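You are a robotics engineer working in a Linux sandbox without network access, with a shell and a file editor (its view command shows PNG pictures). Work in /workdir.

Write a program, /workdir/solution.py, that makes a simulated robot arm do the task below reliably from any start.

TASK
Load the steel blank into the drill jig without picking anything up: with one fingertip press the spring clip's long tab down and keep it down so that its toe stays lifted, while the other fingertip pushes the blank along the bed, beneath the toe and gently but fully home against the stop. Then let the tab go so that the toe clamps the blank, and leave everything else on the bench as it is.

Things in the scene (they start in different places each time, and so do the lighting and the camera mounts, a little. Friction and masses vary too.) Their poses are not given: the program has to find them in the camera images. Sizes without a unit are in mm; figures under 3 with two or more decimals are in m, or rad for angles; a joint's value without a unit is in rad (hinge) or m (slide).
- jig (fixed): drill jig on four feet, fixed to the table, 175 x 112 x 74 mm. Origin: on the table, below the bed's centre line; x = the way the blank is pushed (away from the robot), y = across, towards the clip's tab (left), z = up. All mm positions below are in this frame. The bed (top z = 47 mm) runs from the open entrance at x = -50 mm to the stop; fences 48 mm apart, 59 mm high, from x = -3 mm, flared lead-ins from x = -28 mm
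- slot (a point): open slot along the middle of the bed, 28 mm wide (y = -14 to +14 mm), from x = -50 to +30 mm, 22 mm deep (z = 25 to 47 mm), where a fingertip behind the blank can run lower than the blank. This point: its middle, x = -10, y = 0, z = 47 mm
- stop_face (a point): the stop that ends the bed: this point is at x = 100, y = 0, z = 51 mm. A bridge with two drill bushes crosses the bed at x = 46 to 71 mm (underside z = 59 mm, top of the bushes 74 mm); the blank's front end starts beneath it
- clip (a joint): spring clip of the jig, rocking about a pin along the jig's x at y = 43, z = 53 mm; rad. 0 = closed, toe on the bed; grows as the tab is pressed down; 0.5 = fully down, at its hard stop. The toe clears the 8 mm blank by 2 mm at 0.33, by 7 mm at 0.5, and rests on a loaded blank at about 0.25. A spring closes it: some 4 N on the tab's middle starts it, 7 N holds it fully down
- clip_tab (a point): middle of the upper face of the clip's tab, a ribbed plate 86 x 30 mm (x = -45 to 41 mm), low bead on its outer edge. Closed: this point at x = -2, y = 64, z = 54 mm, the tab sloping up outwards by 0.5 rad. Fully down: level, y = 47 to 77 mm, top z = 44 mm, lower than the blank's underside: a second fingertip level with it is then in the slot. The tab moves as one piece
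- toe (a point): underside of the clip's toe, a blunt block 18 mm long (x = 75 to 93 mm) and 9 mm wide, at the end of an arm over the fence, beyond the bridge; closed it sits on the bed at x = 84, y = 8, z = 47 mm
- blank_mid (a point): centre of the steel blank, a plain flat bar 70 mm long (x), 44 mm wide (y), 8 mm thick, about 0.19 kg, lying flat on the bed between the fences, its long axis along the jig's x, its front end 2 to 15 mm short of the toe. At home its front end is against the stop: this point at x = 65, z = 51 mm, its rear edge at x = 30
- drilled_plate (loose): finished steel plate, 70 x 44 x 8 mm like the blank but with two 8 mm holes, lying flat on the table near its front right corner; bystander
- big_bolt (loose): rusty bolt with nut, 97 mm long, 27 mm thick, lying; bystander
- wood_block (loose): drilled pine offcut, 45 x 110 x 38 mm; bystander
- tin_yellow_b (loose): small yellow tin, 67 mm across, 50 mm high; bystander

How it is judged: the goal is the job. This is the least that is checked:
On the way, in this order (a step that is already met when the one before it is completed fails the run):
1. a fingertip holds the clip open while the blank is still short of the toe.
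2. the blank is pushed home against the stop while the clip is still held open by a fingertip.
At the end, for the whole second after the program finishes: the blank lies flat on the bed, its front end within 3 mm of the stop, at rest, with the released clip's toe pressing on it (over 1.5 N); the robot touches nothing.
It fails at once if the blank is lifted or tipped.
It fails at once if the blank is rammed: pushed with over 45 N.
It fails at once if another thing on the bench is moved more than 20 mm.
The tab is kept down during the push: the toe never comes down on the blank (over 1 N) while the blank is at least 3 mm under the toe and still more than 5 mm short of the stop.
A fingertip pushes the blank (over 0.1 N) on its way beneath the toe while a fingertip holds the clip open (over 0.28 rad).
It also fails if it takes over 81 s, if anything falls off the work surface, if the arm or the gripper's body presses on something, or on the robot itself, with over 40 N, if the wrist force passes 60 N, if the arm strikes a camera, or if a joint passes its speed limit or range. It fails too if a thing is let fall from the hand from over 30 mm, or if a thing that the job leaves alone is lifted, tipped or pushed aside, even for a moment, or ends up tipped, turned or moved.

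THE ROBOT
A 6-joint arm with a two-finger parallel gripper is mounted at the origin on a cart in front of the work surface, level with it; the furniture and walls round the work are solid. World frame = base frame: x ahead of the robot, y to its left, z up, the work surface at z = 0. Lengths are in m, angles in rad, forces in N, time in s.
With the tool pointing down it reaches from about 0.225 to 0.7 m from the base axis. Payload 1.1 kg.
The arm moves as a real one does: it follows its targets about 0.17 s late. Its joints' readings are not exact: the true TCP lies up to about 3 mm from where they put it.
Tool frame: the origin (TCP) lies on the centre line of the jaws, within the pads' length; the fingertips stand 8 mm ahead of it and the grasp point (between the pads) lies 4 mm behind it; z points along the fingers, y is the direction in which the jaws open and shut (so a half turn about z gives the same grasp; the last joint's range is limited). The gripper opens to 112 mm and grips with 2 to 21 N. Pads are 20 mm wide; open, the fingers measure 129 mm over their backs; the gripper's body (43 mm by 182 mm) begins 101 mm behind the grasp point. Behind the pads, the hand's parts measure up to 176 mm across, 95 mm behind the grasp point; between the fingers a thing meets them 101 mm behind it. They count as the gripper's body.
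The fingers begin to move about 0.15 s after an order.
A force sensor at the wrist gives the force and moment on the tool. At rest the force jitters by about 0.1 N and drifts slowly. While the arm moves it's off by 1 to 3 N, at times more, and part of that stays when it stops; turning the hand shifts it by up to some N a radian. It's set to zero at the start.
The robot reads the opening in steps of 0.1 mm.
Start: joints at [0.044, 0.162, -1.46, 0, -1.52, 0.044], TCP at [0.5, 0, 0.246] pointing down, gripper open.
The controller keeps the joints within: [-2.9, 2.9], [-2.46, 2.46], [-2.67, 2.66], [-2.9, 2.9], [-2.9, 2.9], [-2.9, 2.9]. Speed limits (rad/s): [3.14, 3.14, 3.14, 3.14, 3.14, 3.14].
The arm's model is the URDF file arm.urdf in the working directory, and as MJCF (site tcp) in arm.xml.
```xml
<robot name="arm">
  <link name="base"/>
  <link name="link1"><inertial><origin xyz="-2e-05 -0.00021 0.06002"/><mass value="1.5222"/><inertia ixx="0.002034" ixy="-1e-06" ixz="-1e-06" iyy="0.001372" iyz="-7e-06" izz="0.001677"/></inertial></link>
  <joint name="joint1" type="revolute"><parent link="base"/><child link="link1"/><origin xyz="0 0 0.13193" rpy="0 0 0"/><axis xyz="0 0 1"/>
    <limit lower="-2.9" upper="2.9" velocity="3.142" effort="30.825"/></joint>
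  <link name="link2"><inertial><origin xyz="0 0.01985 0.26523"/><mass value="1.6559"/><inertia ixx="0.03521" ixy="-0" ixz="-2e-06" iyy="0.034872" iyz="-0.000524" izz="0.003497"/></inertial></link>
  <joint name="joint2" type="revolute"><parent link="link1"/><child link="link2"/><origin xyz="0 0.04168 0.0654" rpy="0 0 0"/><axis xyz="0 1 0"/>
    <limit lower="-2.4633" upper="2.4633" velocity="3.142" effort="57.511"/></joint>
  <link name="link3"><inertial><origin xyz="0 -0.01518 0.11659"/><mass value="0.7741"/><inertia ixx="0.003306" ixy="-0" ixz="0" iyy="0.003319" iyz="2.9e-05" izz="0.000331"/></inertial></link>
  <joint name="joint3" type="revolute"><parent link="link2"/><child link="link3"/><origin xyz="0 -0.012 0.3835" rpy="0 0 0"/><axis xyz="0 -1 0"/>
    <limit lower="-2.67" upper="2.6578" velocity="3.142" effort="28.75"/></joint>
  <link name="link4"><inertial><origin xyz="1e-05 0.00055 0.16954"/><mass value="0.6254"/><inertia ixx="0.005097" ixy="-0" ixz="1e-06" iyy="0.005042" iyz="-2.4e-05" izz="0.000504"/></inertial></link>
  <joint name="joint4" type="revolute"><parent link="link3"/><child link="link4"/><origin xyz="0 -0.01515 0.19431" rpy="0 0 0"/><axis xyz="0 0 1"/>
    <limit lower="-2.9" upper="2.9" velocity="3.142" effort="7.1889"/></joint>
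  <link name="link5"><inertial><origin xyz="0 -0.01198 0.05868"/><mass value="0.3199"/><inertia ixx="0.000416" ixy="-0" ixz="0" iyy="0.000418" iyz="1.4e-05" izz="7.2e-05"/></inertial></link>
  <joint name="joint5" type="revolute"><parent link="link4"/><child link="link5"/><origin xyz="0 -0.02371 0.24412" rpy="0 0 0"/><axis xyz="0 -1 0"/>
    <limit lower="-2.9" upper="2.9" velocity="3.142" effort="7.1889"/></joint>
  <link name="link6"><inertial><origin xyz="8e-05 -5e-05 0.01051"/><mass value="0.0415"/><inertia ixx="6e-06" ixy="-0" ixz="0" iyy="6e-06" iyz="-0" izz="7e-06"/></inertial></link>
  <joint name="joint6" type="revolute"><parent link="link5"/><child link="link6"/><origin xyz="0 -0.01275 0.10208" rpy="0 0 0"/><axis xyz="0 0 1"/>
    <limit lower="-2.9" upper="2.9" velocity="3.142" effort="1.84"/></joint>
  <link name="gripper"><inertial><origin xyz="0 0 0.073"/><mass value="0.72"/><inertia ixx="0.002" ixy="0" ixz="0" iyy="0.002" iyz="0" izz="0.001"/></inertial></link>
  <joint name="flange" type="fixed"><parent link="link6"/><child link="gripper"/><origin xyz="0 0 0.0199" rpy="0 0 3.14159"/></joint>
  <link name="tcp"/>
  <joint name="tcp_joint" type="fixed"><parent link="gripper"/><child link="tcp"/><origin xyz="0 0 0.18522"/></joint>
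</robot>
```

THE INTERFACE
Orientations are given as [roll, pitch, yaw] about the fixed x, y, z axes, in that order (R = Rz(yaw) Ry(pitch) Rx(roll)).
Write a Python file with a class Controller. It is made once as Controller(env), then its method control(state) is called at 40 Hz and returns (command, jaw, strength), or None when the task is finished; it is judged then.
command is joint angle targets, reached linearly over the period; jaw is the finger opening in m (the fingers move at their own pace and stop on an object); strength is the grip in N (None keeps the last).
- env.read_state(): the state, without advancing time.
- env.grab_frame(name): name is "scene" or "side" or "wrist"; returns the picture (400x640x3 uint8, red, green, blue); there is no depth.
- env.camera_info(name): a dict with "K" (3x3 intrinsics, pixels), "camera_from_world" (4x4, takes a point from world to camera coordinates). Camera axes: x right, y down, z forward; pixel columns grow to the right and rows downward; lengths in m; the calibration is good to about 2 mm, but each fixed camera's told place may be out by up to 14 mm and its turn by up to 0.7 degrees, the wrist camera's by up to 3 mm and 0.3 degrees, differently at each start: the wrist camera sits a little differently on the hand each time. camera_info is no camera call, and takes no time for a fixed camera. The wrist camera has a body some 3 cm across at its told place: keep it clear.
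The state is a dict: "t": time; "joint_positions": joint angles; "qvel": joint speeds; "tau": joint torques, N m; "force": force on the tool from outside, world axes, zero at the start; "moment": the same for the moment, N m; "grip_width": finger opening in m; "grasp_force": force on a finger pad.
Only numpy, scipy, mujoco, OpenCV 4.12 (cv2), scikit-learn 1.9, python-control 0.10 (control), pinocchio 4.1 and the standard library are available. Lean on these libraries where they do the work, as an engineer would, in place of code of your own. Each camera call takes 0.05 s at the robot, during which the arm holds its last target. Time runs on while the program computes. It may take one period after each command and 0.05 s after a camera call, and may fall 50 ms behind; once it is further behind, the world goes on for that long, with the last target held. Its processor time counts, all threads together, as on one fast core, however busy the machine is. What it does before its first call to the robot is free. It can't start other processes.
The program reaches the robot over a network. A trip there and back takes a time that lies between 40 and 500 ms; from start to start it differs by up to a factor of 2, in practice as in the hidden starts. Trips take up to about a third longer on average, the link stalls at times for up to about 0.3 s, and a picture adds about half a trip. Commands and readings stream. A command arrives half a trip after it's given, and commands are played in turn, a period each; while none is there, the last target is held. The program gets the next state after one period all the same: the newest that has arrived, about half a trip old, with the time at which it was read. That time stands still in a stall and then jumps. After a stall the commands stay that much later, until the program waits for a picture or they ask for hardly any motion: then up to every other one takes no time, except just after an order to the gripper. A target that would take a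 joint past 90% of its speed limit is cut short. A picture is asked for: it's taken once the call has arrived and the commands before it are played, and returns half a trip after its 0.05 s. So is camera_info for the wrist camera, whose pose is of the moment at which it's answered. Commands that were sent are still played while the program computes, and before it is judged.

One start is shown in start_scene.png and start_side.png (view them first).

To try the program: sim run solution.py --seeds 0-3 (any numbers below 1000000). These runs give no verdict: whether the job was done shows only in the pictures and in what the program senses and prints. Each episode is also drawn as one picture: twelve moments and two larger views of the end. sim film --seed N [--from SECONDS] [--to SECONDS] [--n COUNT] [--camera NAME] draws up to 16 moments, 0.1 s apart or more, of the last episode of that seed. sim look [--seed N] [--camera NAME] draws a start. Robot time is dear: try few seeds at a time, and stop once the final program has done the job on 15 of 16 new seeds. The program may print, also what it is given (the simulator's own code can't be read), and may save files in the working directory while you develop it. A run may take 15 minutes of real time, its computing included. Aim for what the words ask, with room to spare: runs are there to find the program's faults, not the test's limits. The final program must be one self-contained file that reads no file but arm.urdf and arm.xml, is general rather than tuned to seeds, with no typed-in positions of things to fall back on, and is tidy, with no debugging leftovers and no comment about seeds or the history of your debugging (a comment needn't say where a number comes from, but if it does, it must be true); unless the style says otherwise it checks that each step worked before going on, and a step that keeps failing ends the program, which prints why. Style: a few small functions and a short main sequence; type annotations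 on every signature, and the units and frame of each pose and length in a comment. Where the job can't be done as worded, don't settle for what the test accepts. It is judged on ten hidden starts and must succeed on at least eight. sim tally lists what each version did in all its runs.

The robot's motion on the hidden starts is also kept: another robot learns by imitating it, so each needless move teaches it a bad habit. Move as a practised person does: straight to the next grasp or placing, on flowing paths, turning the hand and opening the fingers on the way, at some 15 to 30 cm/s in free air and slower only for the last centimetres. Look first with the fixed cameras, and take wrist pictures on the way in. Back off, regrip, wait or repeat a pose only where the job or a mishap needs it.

View /workdir/start_scene.png

View /workdir/start_side.png

```bash
cd /workdir; ls -la; cat arm.xml; sim --help; nproc
```

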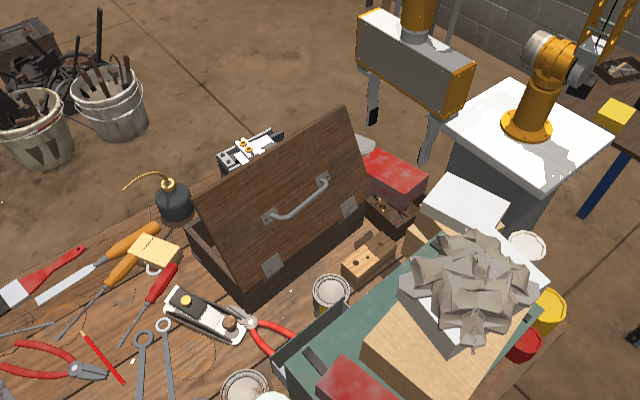

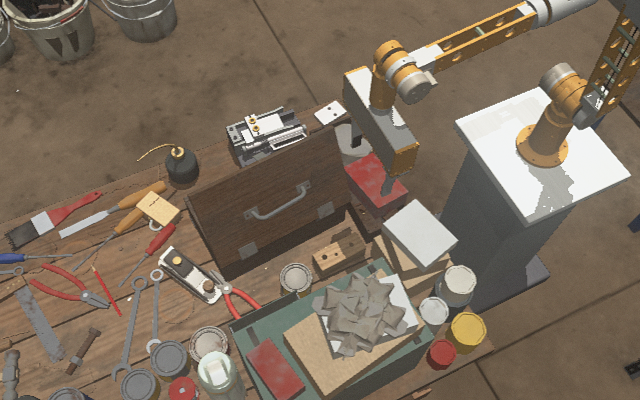

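```text
total 848
drwxr-xr-x  3 agent agent   4096 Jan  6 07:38 .
drwxr-xr-x 23 root  root    4096 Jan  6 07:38 ..
-rw-r--r--  1 agent agent   3012 Jan  1  1970 arm.urdf
-rw-r--r--  1 agent agent   2055 Jan  1  1970 arm.xml
drwxr-xr-x  2 agent agent   4096 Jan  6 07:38 pics
-rw-r--r--  1 agent agent 396654 Jan  1  1970 start_scene.png
-rw-r--r--  1 agent agent 447912 Jan  1  1970 start_side.png
<mujoco model="arm">
  <compiler angle="radian" eulerseq="XYZ"/>
  <worldbody>
    <body name="link1" pos="0 0 0.13193" euler="0 0 0">
      <joint name="joint1" axis="0 0 1" range="-2.9 2.9" armature="0.15"/>
      <inertial pos="-2e-05 -0.00021 0.06002" mass="1.5222" fullinertia="0.002034 0.001372 0.001677 -1e-06 -1e-06 -7e-06"/>
      <body name="link2" pos="0 0.04168 0.0654" euler="0 0 0">
        <joint name="joint2" axis="0 1 0" range="-2.4633 2.4633" armature="0.231"/>
        <inertial pos="0 0.01985 0.26523" mass="1.6559" fullinertia="0.03521 0.034872 0.003497 -0 -2e-06 -0.000524"/>
        <body name="link3" pos="0 -0.012 0.3835" euler="0 0 0">
          <joint name="joint3" axis="0 -1 0" range="-2.67 2.6578" armature="0.0853"/>
          <inertial pos="0 -0.01518 0.11659" mass="0.7741" fullinertia="0.003306 0.003319 0.000331 -0 0 2.9e-05"/>
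          <body name="link4" pos="0 -0.01515 0.19431" euler="0 0 0">
            <joint name="joint4" axis="0 0 1" range="-2.9 2.9" armature="0.0164"/>
            <inertial pos="1e-05 0.00055 0.16954" mass="0.6254" fullinertia="0.005097 0.005042 0.000504 -0 1e-06 -2.4e-05"/>
            <body name="link5" pos="0 -0.02371 0.24412" euler="0 0 0">
              <joint name="joint5" axis="0 -1 0" range="-2.9 2.9" armature="0.016"/>
              <inertial pos="0 -0.01198 0.05868" mass="0.3199" fullinertia="0.000416 0.000418 7.2e-05 -0 0 1.4e-05"/>
              <body name="link6" pos="0 -0.01275 0.10208" euler="0 0 0">
                <joint name="joint6" axis="0 0 1" range="-2.9 2.9" armature="0.00227"/>
                <inertial pos="8e-05 -5e-05 0.01051" mass="0.0415" fullinertia="6e-06 6e-06 7e-06 -0 0 -0"/>
                <body name="gripper" pos="0 0 0.0199" euler="0 0 3.14159">
                  <inertial pos="0 0 0.073" mass="0.72" diaginertia="0.002 0.002 0.001"/>
                  <site name="tcp" pos="0 0 0.18522"/>
                </body>
              </body>
            </body>
          </body>
        </body>
      </body>
    </body>
  </worldbody>
</mujoco>usage: sim [-h] {run,look,film,tally} ...

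positional arguments:
  {run,look,film,tally}

options:
  -h, --help            show this help message and exit
4
```

```bash
cd /workdir; for c in run look film tally; do sim $c --help; done; for s in 0 1 2 3; do sim look --seed $s; done; ls pics; python -c "import matplotlib, PIL; print('ok')"
```

```text
usage: sim run [-h] [--seeds SEEDS] [--film] program

positional arguments:
  program

options:
  -h, --help     show this help message and exit
  --seeds SEEDS
  --film
usage: sim look [-h] [--seed SEED] [--camera CAMERA]

options:
  -h, --help       show this help message and exit
  --seed SEED
  --camera CAMERA
usage: sim film [-h] [--seed SEED] [--from START] [--to STOP] [--n N]
                [--camera CAMERA]

options:
  -h, --help       show this help message and exit
  --seed SEED
  --from START
  --to STOP
  --n N
  --camera CAMERA
usage: sim tally [-h] [program]

positional arguments:
  program

options:
  -h, --help  show this help message and exit
picture: /workdir/pics/look_1.png
picture: /workdir/pics/look_2.png
picture: /workdir/pics/look_3.png
picture: /workdir/pics/look_4.png
look_1.png
look_2.png
look_3.png
look_4.png
ok
```

View /workdir/pics/look_1.png

View /workdir/pics/look_2.png

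View /workdir/pics/look_3.png

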